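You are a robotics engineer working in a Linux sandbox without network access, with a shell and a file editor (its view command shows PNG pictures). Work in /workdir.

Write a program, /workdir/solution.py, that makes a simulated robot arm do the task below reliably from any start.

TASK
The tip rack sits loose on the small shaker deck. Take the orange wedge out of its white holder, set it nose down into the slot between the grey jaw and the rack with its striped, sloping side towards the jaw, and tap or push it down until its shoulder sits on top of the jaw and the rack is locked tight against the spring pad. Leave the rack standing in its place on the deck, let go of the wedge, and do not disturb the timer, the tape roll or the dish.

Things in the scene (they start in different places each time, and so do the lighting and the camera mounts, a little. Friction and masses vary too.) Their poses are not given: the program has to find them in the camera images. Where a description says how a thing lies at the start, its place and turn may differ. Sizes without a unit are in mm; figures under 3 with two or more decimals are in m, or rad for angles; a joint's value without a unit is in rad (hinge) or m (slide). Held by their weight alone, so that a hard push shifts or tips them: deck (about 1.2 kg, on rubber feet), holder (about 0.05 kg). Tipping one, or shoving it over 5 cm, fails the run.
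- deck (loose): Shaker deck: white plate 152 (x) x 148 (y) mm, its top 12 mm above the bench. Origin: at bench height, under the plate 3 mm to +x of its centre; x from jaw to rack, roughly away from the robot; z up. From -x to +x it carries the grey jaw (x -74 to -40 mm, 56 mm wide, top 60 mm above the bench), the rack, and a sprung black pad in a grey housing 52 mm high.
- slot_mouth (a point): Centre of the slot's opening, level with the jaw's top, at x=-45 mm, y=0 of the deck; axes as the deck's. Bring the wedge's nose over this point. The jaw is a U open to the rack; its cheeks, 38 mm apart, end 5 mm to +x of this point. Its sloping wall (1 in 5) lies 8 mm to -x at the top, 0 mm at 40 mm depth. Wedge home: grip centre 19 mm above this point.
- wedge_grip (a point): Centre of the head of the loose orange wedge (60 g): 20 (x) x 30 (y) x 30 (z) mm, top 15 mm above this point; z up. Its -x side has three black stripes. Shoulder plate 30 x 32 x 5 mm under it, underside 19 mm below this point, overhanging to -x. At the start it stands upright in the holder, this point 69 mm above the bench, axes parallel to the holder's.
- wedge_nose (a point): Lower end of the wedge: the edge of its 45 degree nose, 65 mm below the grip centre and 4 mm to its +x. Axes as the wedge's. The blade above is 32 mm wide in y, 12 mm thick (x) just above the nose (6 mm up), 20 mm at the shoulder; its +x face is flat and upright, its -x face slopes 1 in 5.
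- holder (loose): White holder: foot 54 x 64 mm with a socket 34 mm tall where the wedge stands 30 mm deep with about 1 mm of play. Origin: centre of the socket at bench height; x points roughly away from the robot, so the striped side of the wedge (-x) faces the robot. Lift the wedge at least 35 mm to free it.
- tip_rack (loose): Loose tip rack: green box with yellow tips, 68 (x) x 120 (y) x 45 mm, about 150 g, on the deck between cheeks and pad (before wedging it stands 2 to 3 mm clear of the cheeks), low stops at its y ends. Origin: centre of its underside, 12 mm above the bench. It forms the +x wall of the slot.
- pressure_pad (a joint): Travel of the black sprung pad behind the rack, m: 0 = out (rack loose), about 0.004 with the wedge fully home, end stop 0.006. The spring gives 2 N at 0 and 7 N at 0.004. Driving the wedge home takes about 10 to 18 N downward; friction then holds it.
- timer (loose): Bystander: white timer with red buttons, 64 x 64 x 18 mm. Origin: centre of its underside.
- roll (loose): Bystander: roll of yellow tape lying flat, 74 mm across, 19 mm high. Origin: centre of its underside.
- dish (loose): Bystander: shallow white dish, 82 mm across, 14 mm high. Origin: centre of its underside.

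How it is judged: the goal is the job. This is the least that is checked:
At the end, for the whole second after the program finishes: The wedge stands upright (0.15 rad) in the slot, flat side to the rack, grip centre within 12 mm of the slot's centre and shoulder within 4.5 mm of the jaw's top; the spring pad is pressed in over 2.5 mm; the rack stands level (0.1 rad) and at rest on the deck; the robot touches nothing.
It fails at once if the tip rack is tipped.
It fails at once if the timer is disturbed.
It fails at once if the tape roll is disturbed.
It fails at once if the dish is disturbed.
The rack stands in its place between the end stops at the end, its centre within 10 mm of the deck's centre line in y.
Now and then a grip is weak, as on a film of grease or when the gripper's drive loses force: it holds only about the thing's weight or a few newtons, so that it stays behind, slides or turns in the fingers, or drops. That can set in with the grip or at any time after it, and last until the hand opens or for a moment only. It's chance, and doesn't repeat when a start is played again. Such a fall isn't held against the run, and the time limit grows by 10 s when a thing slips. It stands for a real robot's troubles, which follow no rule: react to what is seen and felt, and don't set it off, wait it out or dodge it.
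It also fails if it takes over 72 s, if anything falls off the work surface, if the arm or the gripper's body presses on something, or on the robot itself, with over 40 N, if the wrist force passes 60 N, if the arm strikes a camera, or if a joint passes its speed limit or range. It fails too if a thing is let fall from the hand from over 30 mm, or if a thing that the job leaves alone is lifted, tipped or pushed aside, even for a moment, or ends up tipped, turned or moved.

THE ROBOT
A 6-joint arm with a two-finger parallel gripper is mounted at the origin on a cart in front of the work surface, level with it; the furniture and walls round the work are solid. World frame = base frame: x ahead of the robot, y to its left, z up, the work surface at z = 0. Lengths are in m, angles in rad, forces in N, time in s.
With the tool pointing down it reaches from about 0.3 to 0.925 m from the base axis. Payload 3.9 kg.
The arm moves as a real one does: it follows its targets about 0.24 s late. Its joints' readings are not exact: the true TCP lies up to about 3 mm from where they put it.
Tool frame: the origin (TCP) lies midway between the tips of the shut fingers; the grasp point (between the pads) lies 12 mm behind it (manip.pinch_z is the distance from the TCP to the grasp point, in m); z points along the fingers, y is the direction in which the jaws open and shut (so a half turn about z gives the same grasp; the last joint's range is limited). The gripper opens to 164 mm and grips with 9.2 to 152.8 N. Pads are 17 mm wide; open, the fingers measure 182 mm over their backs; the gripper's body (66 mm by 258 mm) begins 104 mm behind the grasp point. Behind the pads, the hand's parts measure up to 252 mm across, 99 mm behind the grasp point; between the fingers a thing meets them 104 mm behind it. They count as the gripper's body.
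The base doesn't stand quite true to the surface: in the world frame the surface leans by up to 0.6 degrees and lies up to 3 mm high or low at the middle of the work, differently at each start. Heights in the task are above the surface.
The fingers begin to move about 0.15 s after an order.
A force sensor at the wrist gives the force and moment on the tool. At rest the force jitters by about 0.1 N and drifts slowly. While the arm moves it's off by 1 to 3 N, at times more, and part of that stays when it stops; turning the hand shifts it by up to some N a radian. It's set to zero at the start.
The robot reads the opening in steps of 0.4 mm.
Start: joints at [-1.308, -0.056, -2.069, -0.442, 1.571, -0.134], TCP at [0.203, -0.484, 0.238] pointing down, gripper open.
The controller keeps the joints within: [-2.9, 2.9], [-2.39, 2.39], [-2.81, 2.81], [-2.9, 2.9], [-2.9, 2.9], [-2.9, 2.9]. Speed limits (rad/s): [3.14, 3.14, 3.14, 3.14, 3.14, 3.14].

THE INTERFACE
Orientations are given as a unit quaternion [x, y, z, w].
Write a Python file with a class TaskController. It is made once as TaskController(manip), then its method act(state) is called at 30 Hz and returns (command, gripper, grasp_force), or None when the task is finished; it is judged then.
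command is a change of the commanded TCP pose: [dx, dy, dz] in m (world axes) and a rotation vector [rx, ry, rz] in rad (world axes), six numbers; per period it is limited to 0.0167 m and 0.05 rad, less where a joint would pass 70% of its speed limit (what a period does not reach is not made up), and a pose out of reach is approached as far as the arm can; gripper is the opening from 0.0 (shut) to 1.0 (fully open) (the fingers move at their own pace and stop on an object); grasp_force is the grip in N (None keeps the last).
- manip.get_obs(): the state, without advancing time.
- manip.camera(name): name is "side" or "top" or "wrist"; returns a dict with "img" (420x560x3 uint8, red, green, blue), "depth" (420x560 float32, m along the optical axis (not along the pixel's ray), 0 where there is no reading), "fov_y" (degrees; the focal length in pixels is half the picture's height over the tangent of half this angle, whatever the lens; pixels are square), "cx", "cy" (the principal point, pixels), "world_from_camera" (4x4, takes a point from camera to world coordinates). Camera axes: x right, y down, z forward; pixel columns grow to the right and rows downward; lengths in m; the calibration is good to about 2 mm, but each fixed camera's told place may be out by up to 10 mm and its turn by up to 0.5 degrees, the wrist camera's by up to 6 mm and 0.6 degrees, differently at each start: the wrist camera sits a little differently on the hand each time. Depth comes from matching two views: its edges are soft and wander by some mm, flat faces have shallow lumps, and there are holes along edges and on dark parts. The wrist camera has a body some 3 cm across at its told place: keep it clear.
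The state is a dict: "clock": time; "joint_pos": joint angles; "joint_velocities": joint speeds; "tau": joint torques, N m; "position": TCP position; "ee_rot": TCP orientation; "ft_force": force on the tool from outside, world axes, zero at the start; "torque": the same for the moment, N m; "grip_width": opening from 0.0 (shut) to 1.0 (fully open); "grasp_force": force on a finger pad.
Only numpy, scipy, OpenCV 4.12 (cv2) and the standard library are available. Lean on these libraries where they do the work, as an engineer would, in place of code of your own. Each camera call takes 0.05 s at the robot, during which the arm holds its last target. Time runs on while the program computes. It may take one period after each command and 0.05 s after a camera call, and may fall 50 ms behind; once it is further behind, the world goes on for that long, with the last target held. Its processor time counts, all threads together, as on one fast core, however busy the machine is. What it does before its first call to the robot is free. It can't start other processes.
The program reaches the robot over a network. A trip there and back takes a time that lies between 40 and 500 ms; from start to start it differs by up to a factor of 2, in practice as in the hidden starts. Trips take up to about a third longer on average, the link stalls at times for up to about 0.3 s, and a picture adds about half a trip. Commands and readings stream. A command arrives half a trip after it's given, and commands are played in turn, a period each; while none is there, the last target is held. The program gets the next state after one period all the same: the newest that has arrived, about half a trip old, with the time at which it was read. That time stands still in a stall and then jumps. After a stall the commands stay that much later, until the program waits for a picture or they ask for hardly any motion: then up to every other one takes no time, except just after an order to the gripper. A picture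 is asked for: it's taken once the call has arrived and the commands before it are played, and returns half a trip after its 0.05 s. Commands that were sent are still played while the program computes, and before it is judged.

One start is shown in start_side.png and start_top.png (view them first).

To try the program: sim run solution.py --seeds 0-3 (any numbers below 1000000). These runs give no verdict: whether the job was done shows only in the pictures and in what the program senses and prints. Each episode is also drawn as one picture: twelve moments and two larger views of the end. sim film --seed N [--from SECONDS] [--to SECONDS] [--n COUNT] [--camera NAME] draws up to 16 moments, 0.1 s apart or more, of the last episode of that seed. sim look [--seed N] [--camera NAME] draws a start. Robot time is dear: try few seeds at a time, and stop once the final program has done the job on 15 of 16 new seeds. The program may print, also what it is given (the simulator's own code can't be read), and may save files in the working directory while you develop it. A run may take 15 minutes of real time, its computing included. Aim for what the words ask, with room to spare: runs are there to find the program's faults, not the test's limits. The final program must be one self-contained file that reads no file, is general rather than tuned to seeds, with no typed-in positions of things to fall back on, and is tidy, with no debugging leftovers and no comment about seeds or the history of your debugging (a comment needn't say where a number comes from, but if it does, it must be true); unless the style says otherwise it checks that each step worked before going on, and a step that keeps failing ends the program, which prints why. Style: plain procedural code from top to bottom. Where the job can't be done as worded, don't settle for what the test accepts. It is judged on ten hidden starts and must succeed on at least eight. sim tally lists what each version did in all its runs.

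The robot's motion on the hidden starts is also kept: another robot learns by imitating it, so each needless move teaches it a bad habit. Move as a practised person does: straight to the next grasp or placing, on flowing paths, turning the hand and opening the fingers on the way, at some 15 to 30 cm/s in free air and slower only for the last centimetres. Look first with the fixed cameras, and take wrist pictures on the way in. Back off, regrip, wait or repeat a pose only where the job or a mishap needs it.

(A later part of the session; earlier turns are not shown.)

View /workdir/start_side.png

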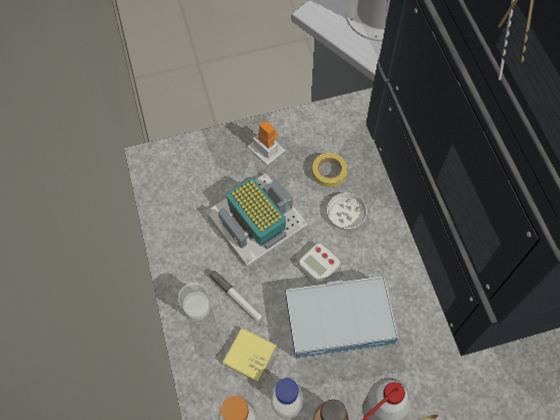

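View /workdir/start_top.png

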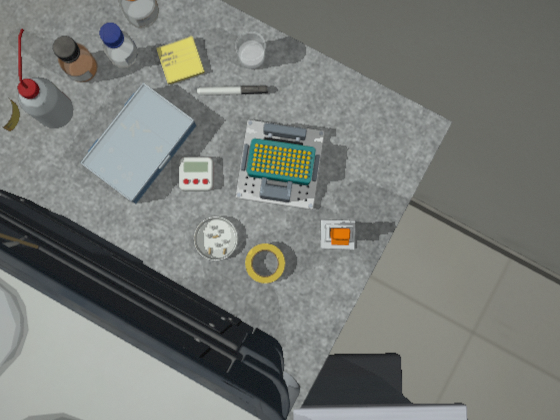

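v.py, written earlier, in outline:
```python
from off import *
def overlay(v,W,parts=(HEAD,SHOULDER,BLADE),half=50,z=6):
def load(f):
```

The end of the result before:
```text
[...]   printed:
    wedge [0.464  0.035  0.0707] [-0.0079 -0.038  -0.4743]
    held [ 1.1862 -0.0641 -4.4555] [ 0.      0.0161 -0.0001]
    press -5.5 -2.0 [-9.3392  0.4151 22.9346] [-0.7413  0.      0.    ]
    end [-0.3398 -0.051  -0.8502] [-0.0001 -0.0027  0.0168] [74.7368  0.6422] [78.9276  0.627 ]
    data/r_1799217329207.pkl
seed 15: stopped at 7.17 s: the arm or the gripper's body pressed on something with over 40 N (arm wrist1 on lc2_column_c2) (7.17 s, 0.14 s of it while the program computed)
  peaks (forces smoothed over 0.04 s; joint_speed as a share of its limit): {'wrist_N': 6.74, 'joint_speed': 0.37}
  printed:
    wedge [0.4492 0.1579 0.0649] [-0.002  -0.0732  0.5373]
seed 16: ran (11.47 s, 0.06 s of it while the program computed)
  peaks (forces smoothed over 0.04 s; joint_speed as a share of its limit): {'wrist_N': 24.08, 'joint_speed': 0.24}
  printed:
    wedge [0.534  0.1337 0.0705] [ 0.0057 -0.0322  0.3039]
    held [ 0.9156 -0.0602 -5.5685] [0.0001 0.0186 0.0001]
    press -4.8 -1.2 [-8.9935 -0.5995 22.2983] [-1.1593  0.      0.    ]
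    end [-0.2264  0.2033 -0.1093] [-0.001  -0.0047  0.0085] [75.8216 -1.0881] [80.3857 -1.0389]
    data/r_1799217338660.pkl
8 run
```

```bash
cd /workdir; ls pics | tail -30; cp pics/film_*_11.png a.png; cp pics/film_*_15.png b.png
```

View /workdir/a.png

View /workdir/b.png

```text
film_11_0.png
film_11_1.png
film_19_2.png
film_19_3.png
film_19_4.png
film_19_5.png
film_19_6.png
film_19_7.png
film_19_8.png
film_19_9.png
film_27_10.png
film_27_11.png
film_27_12.png
film_27_13.png
film_27_14.png
film_27_15.png
film_27_16.png
film_27_9.png
film_9_0.png
film_9_1.png
film_9_2.png
look_1.png
look_2.png
look_3.png
```

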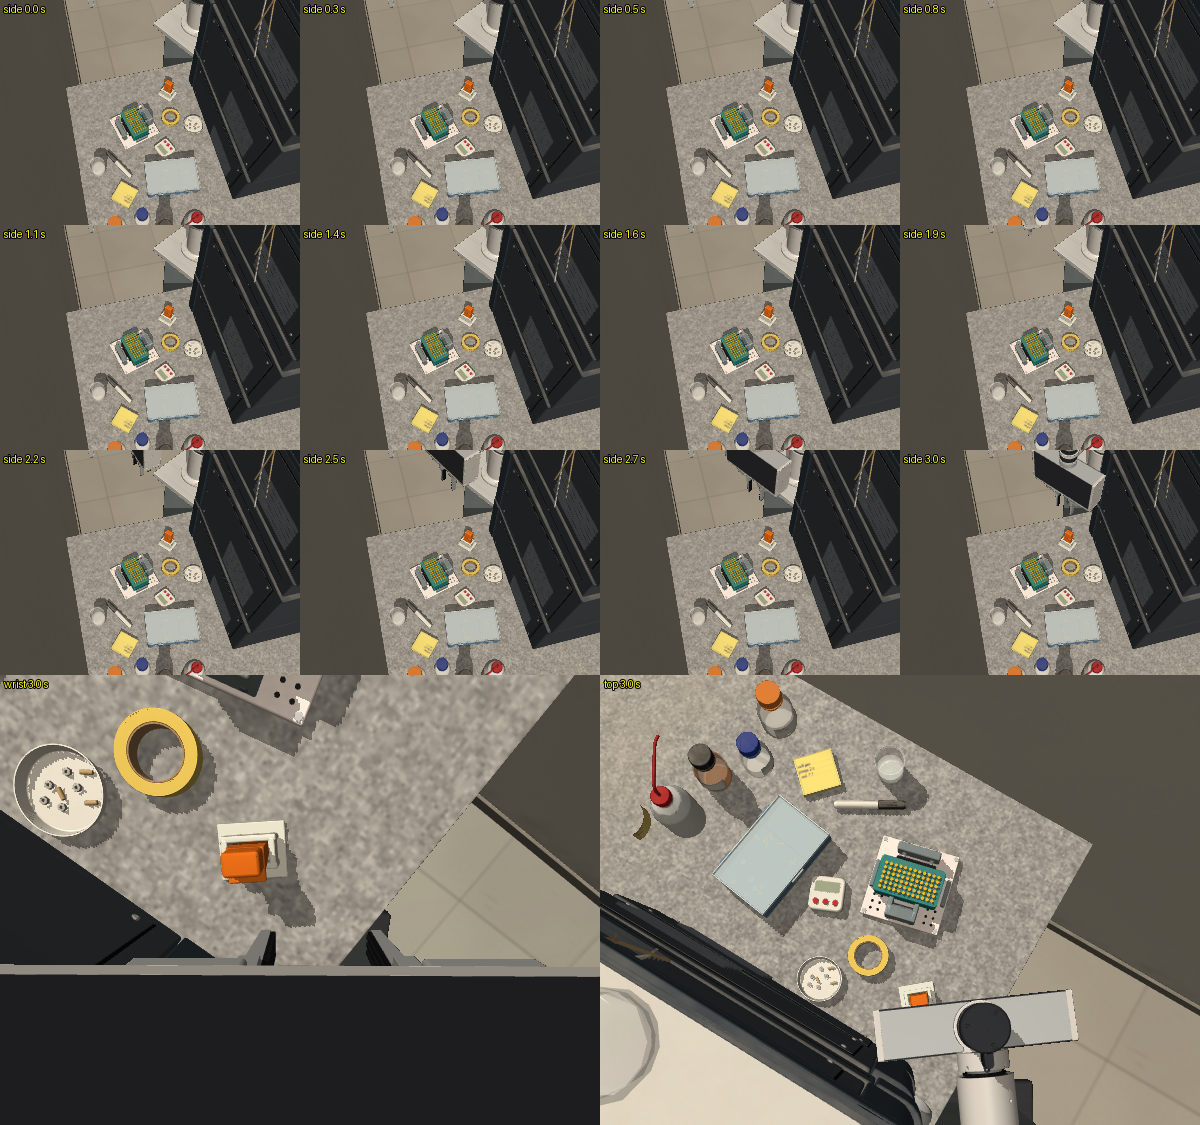

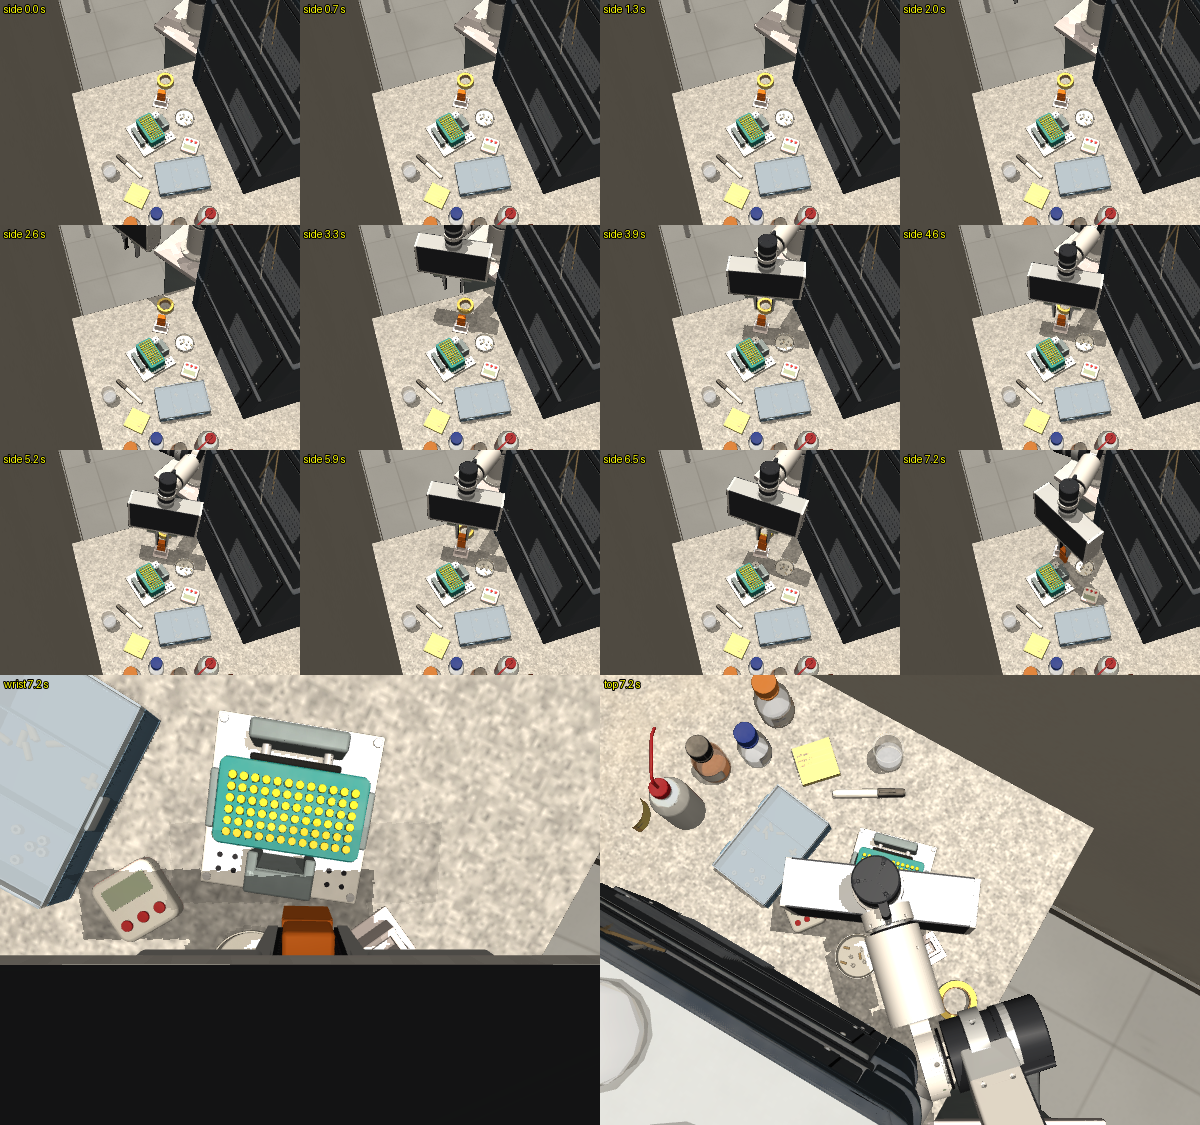

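```bash
cd /workdir; cat > kin.py <<'E'
from v import *
Q=[];P=[];R=[]
for f in sorted(glob.glob('data/r_*.pkl')):
    log,pics=pickle.load(open(f,'rb'))
    for st,T,o in log[::12]: Q.append(st['joint_pos']);P.append(st['position']);R.append(Rotation.from_quat(st['ee_rot']).as_matrix())
Q=np.array(Q);P=np.array(P);R=np.array(R);print(Q.min(0),Q.max(0));print((Q[:,1]-Q[:,2]+Q[:,3]).std(),Q[:,4].std())
c,s=np.cos(Q[:,0]),np.sin(Q[:,0]);r=P[:,0]*c+P[:,1]*s;l=-P[:,0]*s+P[:,1]*c;print('lat',l.mean(),l.std())
a=Q[:,1];b=Q[:,1]-Q[:,2];g=b+Q[:,3]
A=np.c_[np.sin(a),np.cos(a),np.sin(b),np.cos(b),np.ones(len(a))]
r2=r-(R[:,0,2]*c+R[:,1,2]*s)*.35
for y in (r,r2,P[:,2]):
    x=np.linalg.lstsq(A,y,rcond=None)[0];print(x,(A@x-y).std())
print((np.arctan2(R[:,1,0],R[:,0,0])-Q[:,0]+Q[:,5]).mean())
ims=[]
for f in sorted(glob.glob('data/g_*.pkl'))[:2]:
    r=mk();r.manip.d=pickle.load(open(f,'rb'))
    for c in('top','side'):
        v=take_picture(r,c);p=v.points[v.valid];p=p[p[:,2]>.03];im=np.zeros((900,900,3),'u1')
        p=p[np.argsort(p[:,2])];col=cv2.applyColorMap(np.clip(p[:,2:]/.8*255,0,255).astype('u1'),cv2.COLORMAP_TURBO)[:,0]
        u=(600-p[:,1]*1000).astype(int);w=(850-p[:,0]*1000).astype(int);ok=(u>=0)&(u<899)&(w>=0)&(w<899)
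        for du,dw in((0,0),(1,0),(0,1),(1,1)): im[w[ok]+dw,u[ok]+du]=col[ok]
        im[50::100,::3]=255;im[::3,::100]=255;ims.append(im)
cv2.imwrite('a.png',np.vstack([np.hstack(ims[:2]),np.hstack(ims[2:])]))
E
python3 kin.py; sim film --seed 15 --from 5.5 --to 7.2 --n 4 --camera top
```

View /workdir/a.png

```text
[-1.3082 -0.4327 -2.5709 -1.2421  1.5532 -0.4797] [ 0.3052  0.4588 -1.9505 -0.4413  1.5939  0.5306]
0.017513853192164718 0.005264709643310139
lat 0.07017451098848349 0.001607206905219744
[0.4115 0.0692 0.2916 0.0314 0.2243] 0.0031345961221355143
[ 0.4247 -0.0106  0.3659 -0.0051  0.2218] 0.0004889378636042734
[-0.0085  0.4744 -0.0484  0.3794 -0.0295] 0.0023410569496719424
-1.5021398057607152e-05
picture: /workdir/pics/part_0_15.png
```

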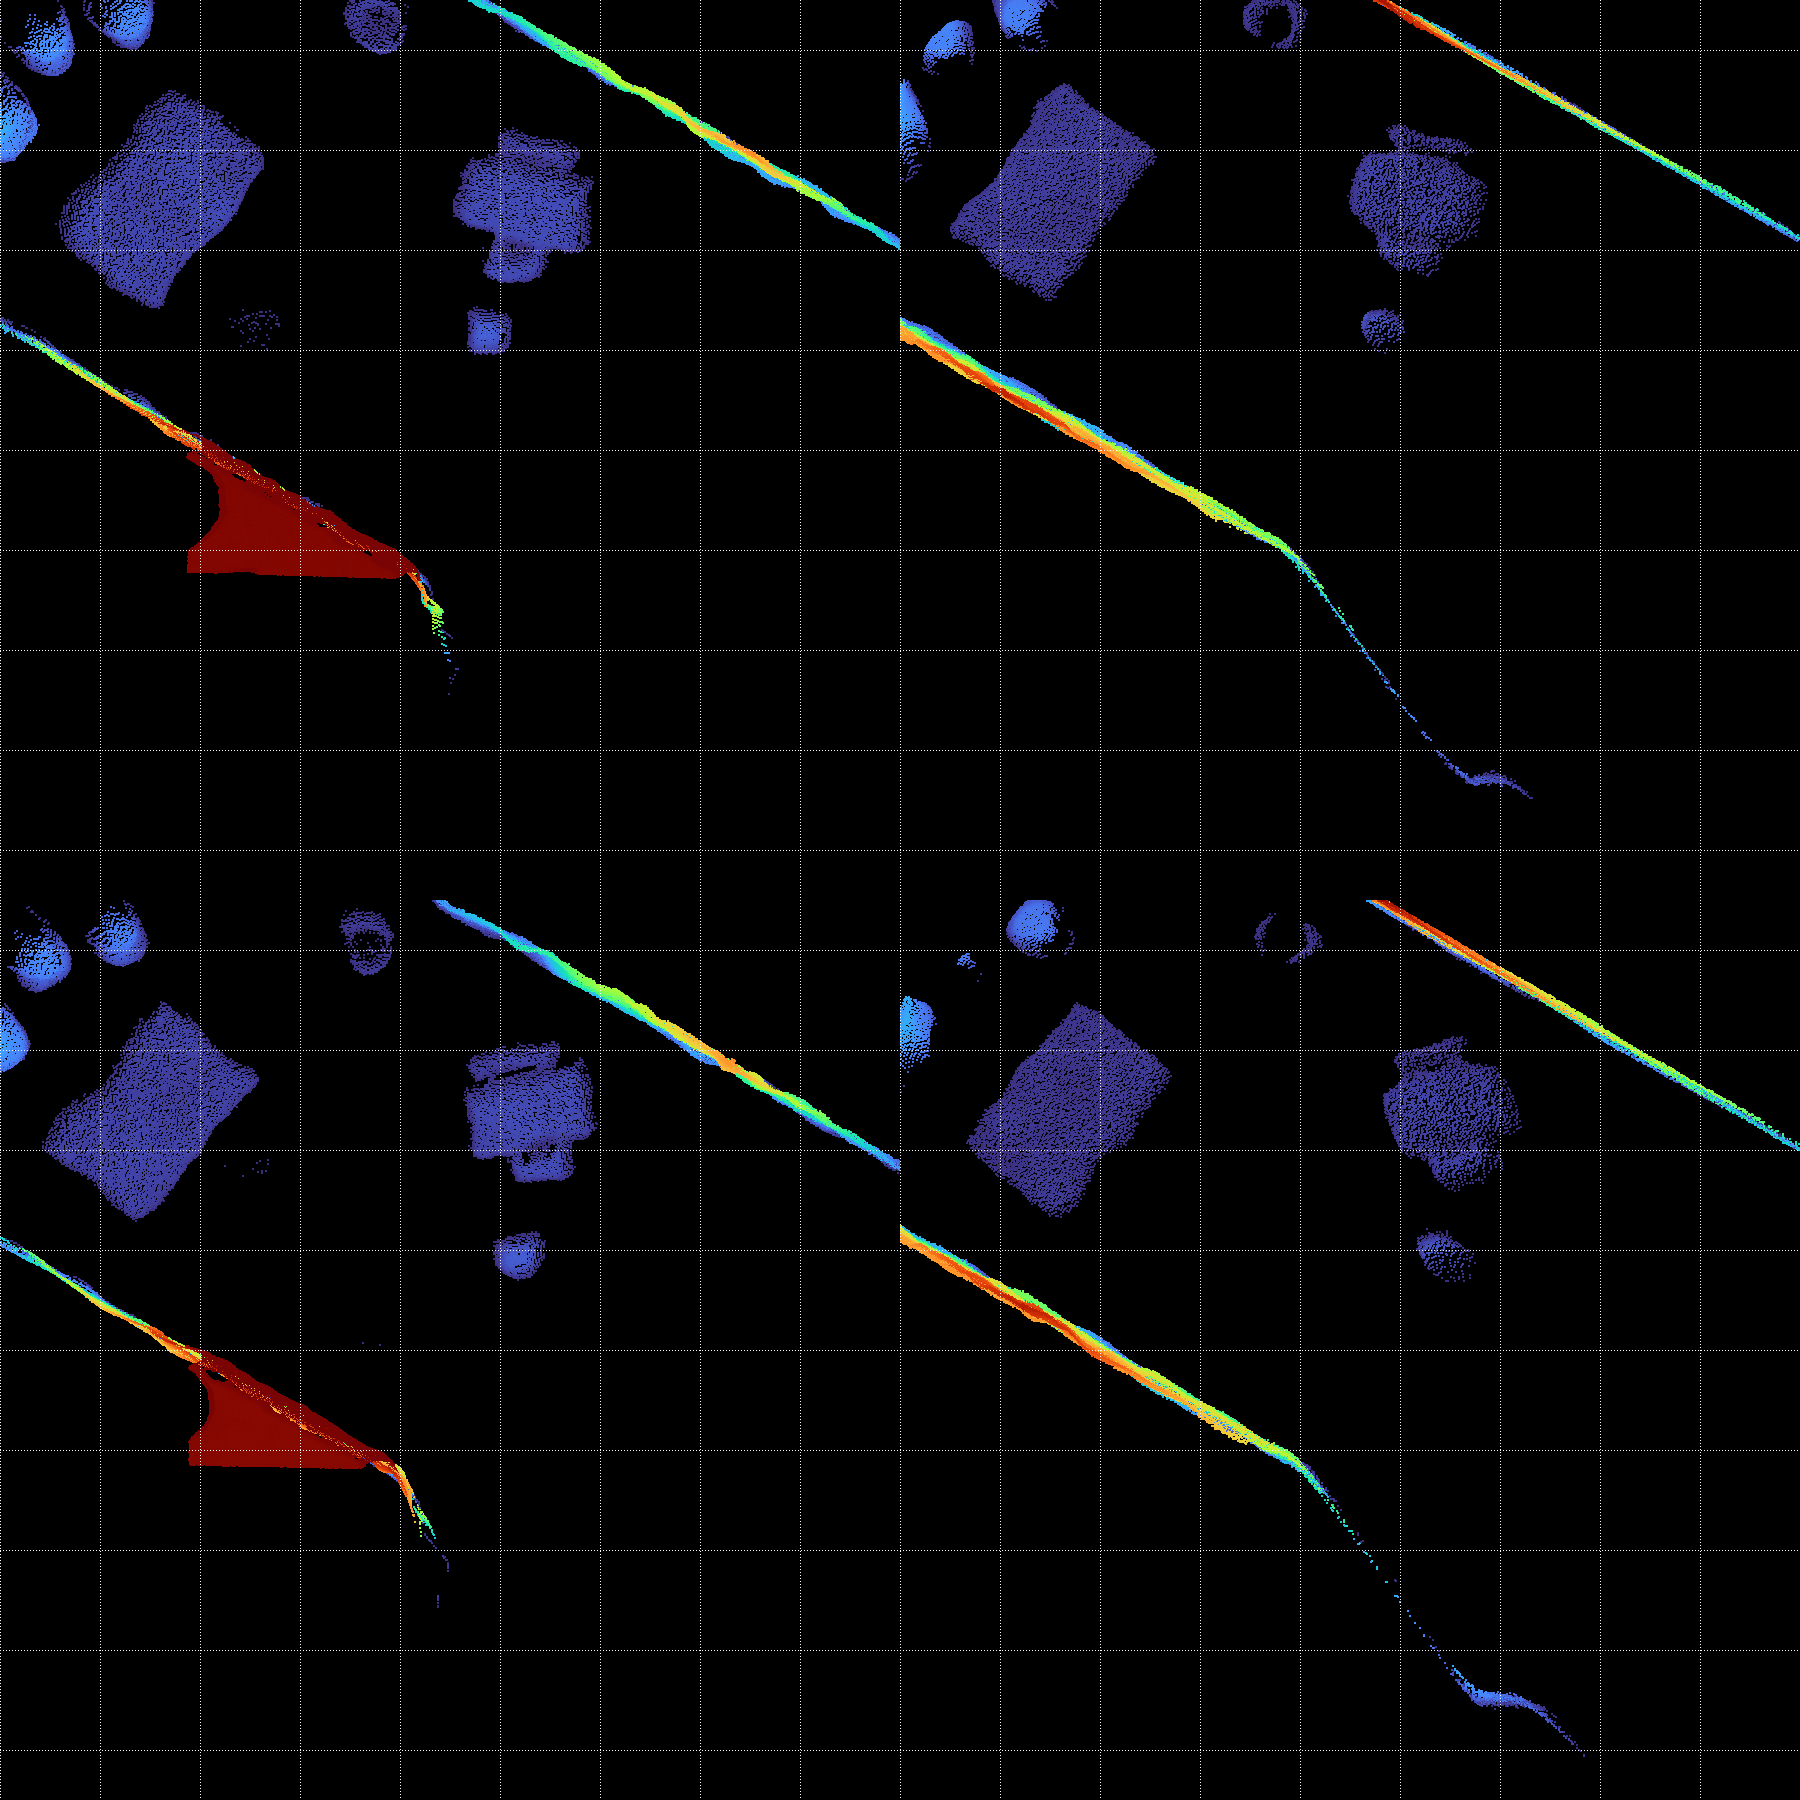

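```bash
cd /workdir; mkdir -p looks; time (for s in $(seq 100 179) 11 15 0; do sim look --seed $s --camera top | awk '{print $2}' | xargs -I{} mv {} looks/t_$s.png; done); ls looks | wc -l; python3 -c "
import cv2;print(cv2.imread('looks/t_11.png').shape)"
cat > kin.py <<'E'
from v import *
Q=[];P=[];R=[]
for f in sorted(glob.glob('data/r_*.pkl')):
    log,pics=pickle.load(open(f,'rb'))
    for st,T,o in log[::12]: Q.append(st['joint_pos']);P.append(st['position']);R.append(Rotation.from_quat(st['ee_rot']).as_matrix())
Q=np.array(Q);P=np.array(P);R=np.array(R)
c,s=np.cos(Q[:,0]),np.sin(Q[:,0]);a=Q[:,1];b=a-Q[:,2];g=b+Q[:,3];o=0*a
def d(t): return np.c_[np.sin(t)*c,np.sin(t)*s,np.cos(t)].ravel()
A=np.c_[np.c_[o,o,o+1].ravel(),d(a),d(b),d(g),np.c_[-s,c,o].ravel(),R[:,:,2].ravel(),np.c_[c,s,o].ravel()]
for n in (6,7):
  x=np.linalg.lstsq(A[:,:n],P.ravel(),rcond=None)[0];print(x,(A[:,:n]@x-P.ravel()).std())
print(np.polyfit(Q[:,4]-np.pi/2,-R[:,0,2]*s+R[:,1,2]*c,1))
E
python3 kin.py
```

View /workdir/pics/part_0_15.png

```text
83
(420, 560, 3)
[0.2735 0.423  0.3556 0.2227 0.0702 0.3053] 1.274900409861033e-16
[ 0.2735  0.423   0.3556  0.2226  0.0702  0.3053 -0.    ] 4.32493145508899e-16
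[ 1. -0.]

real	6m29.116s
user	0m3.981s
sys	0m1.263s
```

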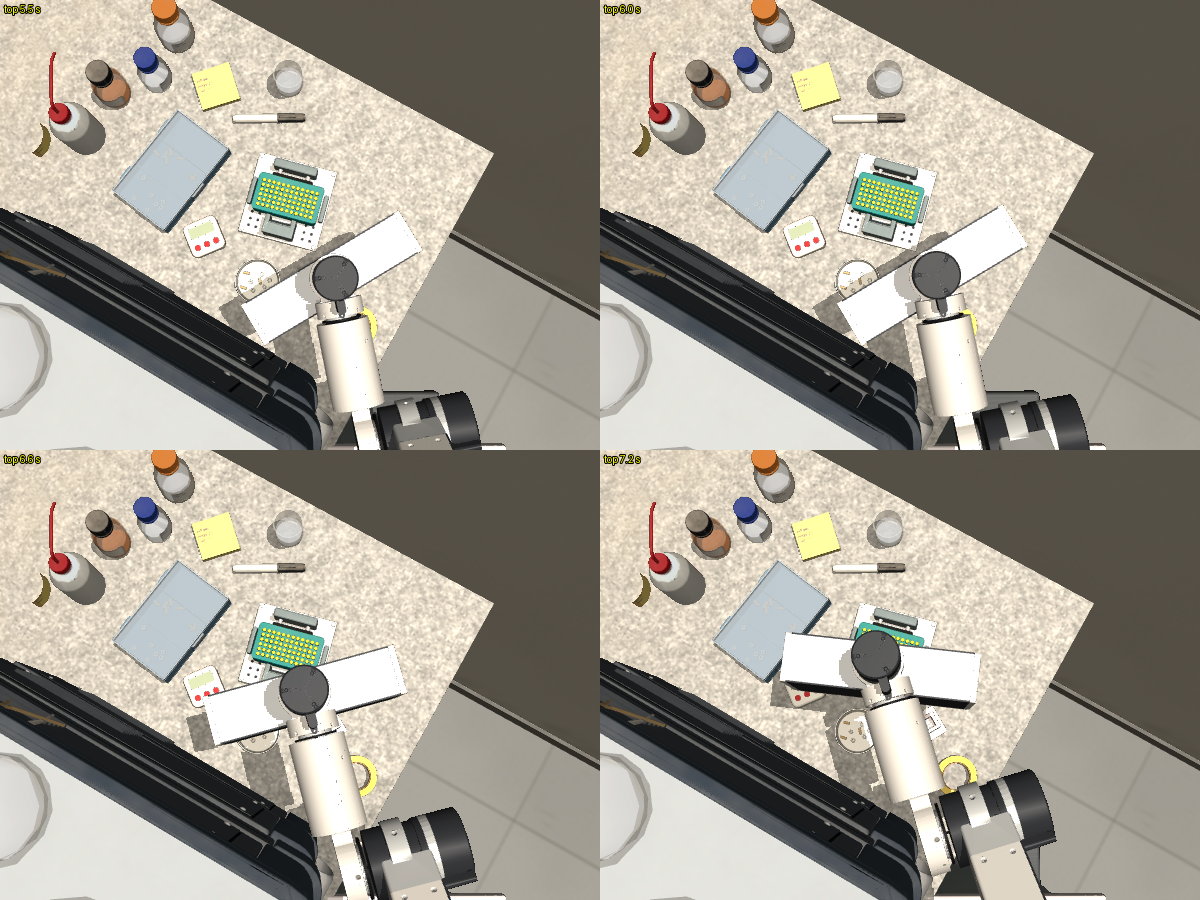

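```bash
cd /workdir; cat > dist.py <<'E'
from v import *
import os
f=sorted(glob.glob('data/r_*.pkl'))[1];r,V,n,log=load(f);ref=take_picture(r,'top')  # seed 0
sift=cv2.SIFT_create(3000,contrastThreshold=.01);cl=cv2.createCLAHE(2,(8,8))
m=(abs(ref.points[...,2])<.03).astype('u1')*255
k0,d0=sift.detectAndCompute(cl.apply(cv2.cvtColor(ref.img,cv2.COLOR_RGB2GRAY)),m)
out=[]
for f in sorted(glob.glob('looks/t_*.png')):
    img=cv2.imread(f)[...,::-1].copy();k,d=sift.detectAndCompute(cl.apply(cv2.cvtColor(img,cv2.COLOR_RGB2GRAY)),None)
    g=[a for a,b in cv2.BFMatcher().knnMatch(d,d0,2) if a.distance<.8*b.distance]
    H,inl=cv2.findHomography(np.float32([k[a.queryIdx].pt for a in g]),np.float32([k0[a.trainIdx].pt for a in g]),cv2.RANSAC,2)
    im=cv2.warpPerspective(img,H,(560,420));v=SimpleNamespace(**vars(ref));v.img=im;v.hsv=cv2.cvtColor(im,cv2.COLOR_RGB2HSV)
    v.points=ref.points*0+.058;v.valid=np.ones((420,560),bool);s=find_rack(v);v.points=v.points+.022
    w=None if s is None else find_wedge_roughly(v,s)
    if w is None: print(f,'none',s is None);continue
    out.append([int(f[8:-4]),*w[:2,3],heading(w),*s[:2,3],heading(s),inl.sum()])
out=np.array(out);np.save('dist.npy',out);np.set_printoptions(precision=3)
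print(out[np.argsort(out[:,1]*.866-out[:,2]*.5)][:20]);print(out[np.argsort(-out[:,5])][:15]);print(out.min(0),out.max(0))
E
python3 dist.py
```

```text
[[  11.       0.387    0.168    0.164    0.562    0.198   -0.291  910.   ]
 [ 175.       0.394    0.167    0.424    0.541    0.178   -0.278 1038.   ]
 [ 116.       0.431    0.168   -0.       0.617    0.091    0.27  1028.   ]
 [ 143.       0.405    0.124    0.46     0.559    0.048    0.09  1170.   ]
 [ 178.       0.417    0.115    0.562    0.551    0.037    0.143 1156.   ]
 [ 135.       0.453    0.175    0.089    0.526    0.045    0.289 1073.   ]
 [ 141.       0.442    0.153   -0.004    0.536    0.052   -0.212  873.   ]
 [ 102.       0.426    0.123   -0.01     0.534    0.177   -0.132 1070.   ]
 [ 119.       0.429    0.124    0.356    0.545    0.116   -0.226 1132.   ]
 [  15.       0.45     0.158    0.516    0.556    0.237   -0.282 1035.   ]
 [ 134.       0.419    0.096   -0.       0.51     0.114    0.159 1028.   ]
 [ 167.       0.431    0.113   -0.       0.624    0.078   -0.218 1191.   ]
 [ 100.       0.447    0.139   -0.       0.576    0.007   -0.283 1111.   ]
 [ 179.       0.466    0.172   -0.292    0.546    0.056   -0.234 1153.   ]
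 [ 168.       0.451    0.144    0.244    0.581    0.121    0.174  720.   ]
 [ 114.       0.428    0.102   -0.292    0.547    0.052    0.118 1147.   ]
 [ 129.       0.449    0.138    0.704    0.599    0.069    0.23  1099.   ]
 [ 107.       0.414    0.073   -0.321    0.533    0.117    0.13  1082.   ]
 [ 161.       0.449    0.124    0.265    0.622    0.095   -0.154 1055.   ]
 [ 126.       0.479    0.167   -0.       0.595    0.047    0.28  1205.   ]]
[[  15.       0.45     0.158    0.516    0.556    0.237   -0.282 1035.   ]
 [ 150.       0.529    0.037   -0.001    0.501    0.213   -0.111 1068.   ]
 [ 125.       0.499    0.045    0.244    0.547    0.211   -0.199 1052.   ]
 [ 154.       0.527    0.022    0.303    0.551    0.201   -0.195  714.   ]
 [  11.       0.387    0.168    0.164    0.562    0.198   -0.291  910.   ]
 [ 164.       0.51     0.061    0.461    0.54     0.197   -0.221  984.   ]
 [ 112.       0.517    0.043    0.291    0.503    0.192   -0.303 1038.   ]
 [ 170.       0.529    0.06     0.38     0.589    0.189    0.272  979.   ]
 [ 171.       0.504    0.012   -0.017    0.575    0.188   -0.145  913.   ]
 [ 160.       0.488    0.16    -0.114    0.592    0.186    0.074  997.   ]
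 [ 166.       0.449    0.061    0.32     0.579    0.184   -0.175 1030.   ]
 [ 175.       0.394    0.167    0.424    0.541    0.178   -0.278 1038.   ]
 [ 174.       0.56     0.015    0.292    0.568    0.177   -0.054 1050.   ]
 [ 102.       0.426    0.123   -0.01     0.534    0.177   -0.132 1070.   ]
 [ 151.       0.517    0.014    0.38     0.591    0.176    0.109  758.   ]]
[  0.      0.387  -0.004  -0.596   0.501   0.001  -0.307 714.   ] [ 179.       0.56     0.182    0.704    0.632    0.237    0.289 1918.   ]
```

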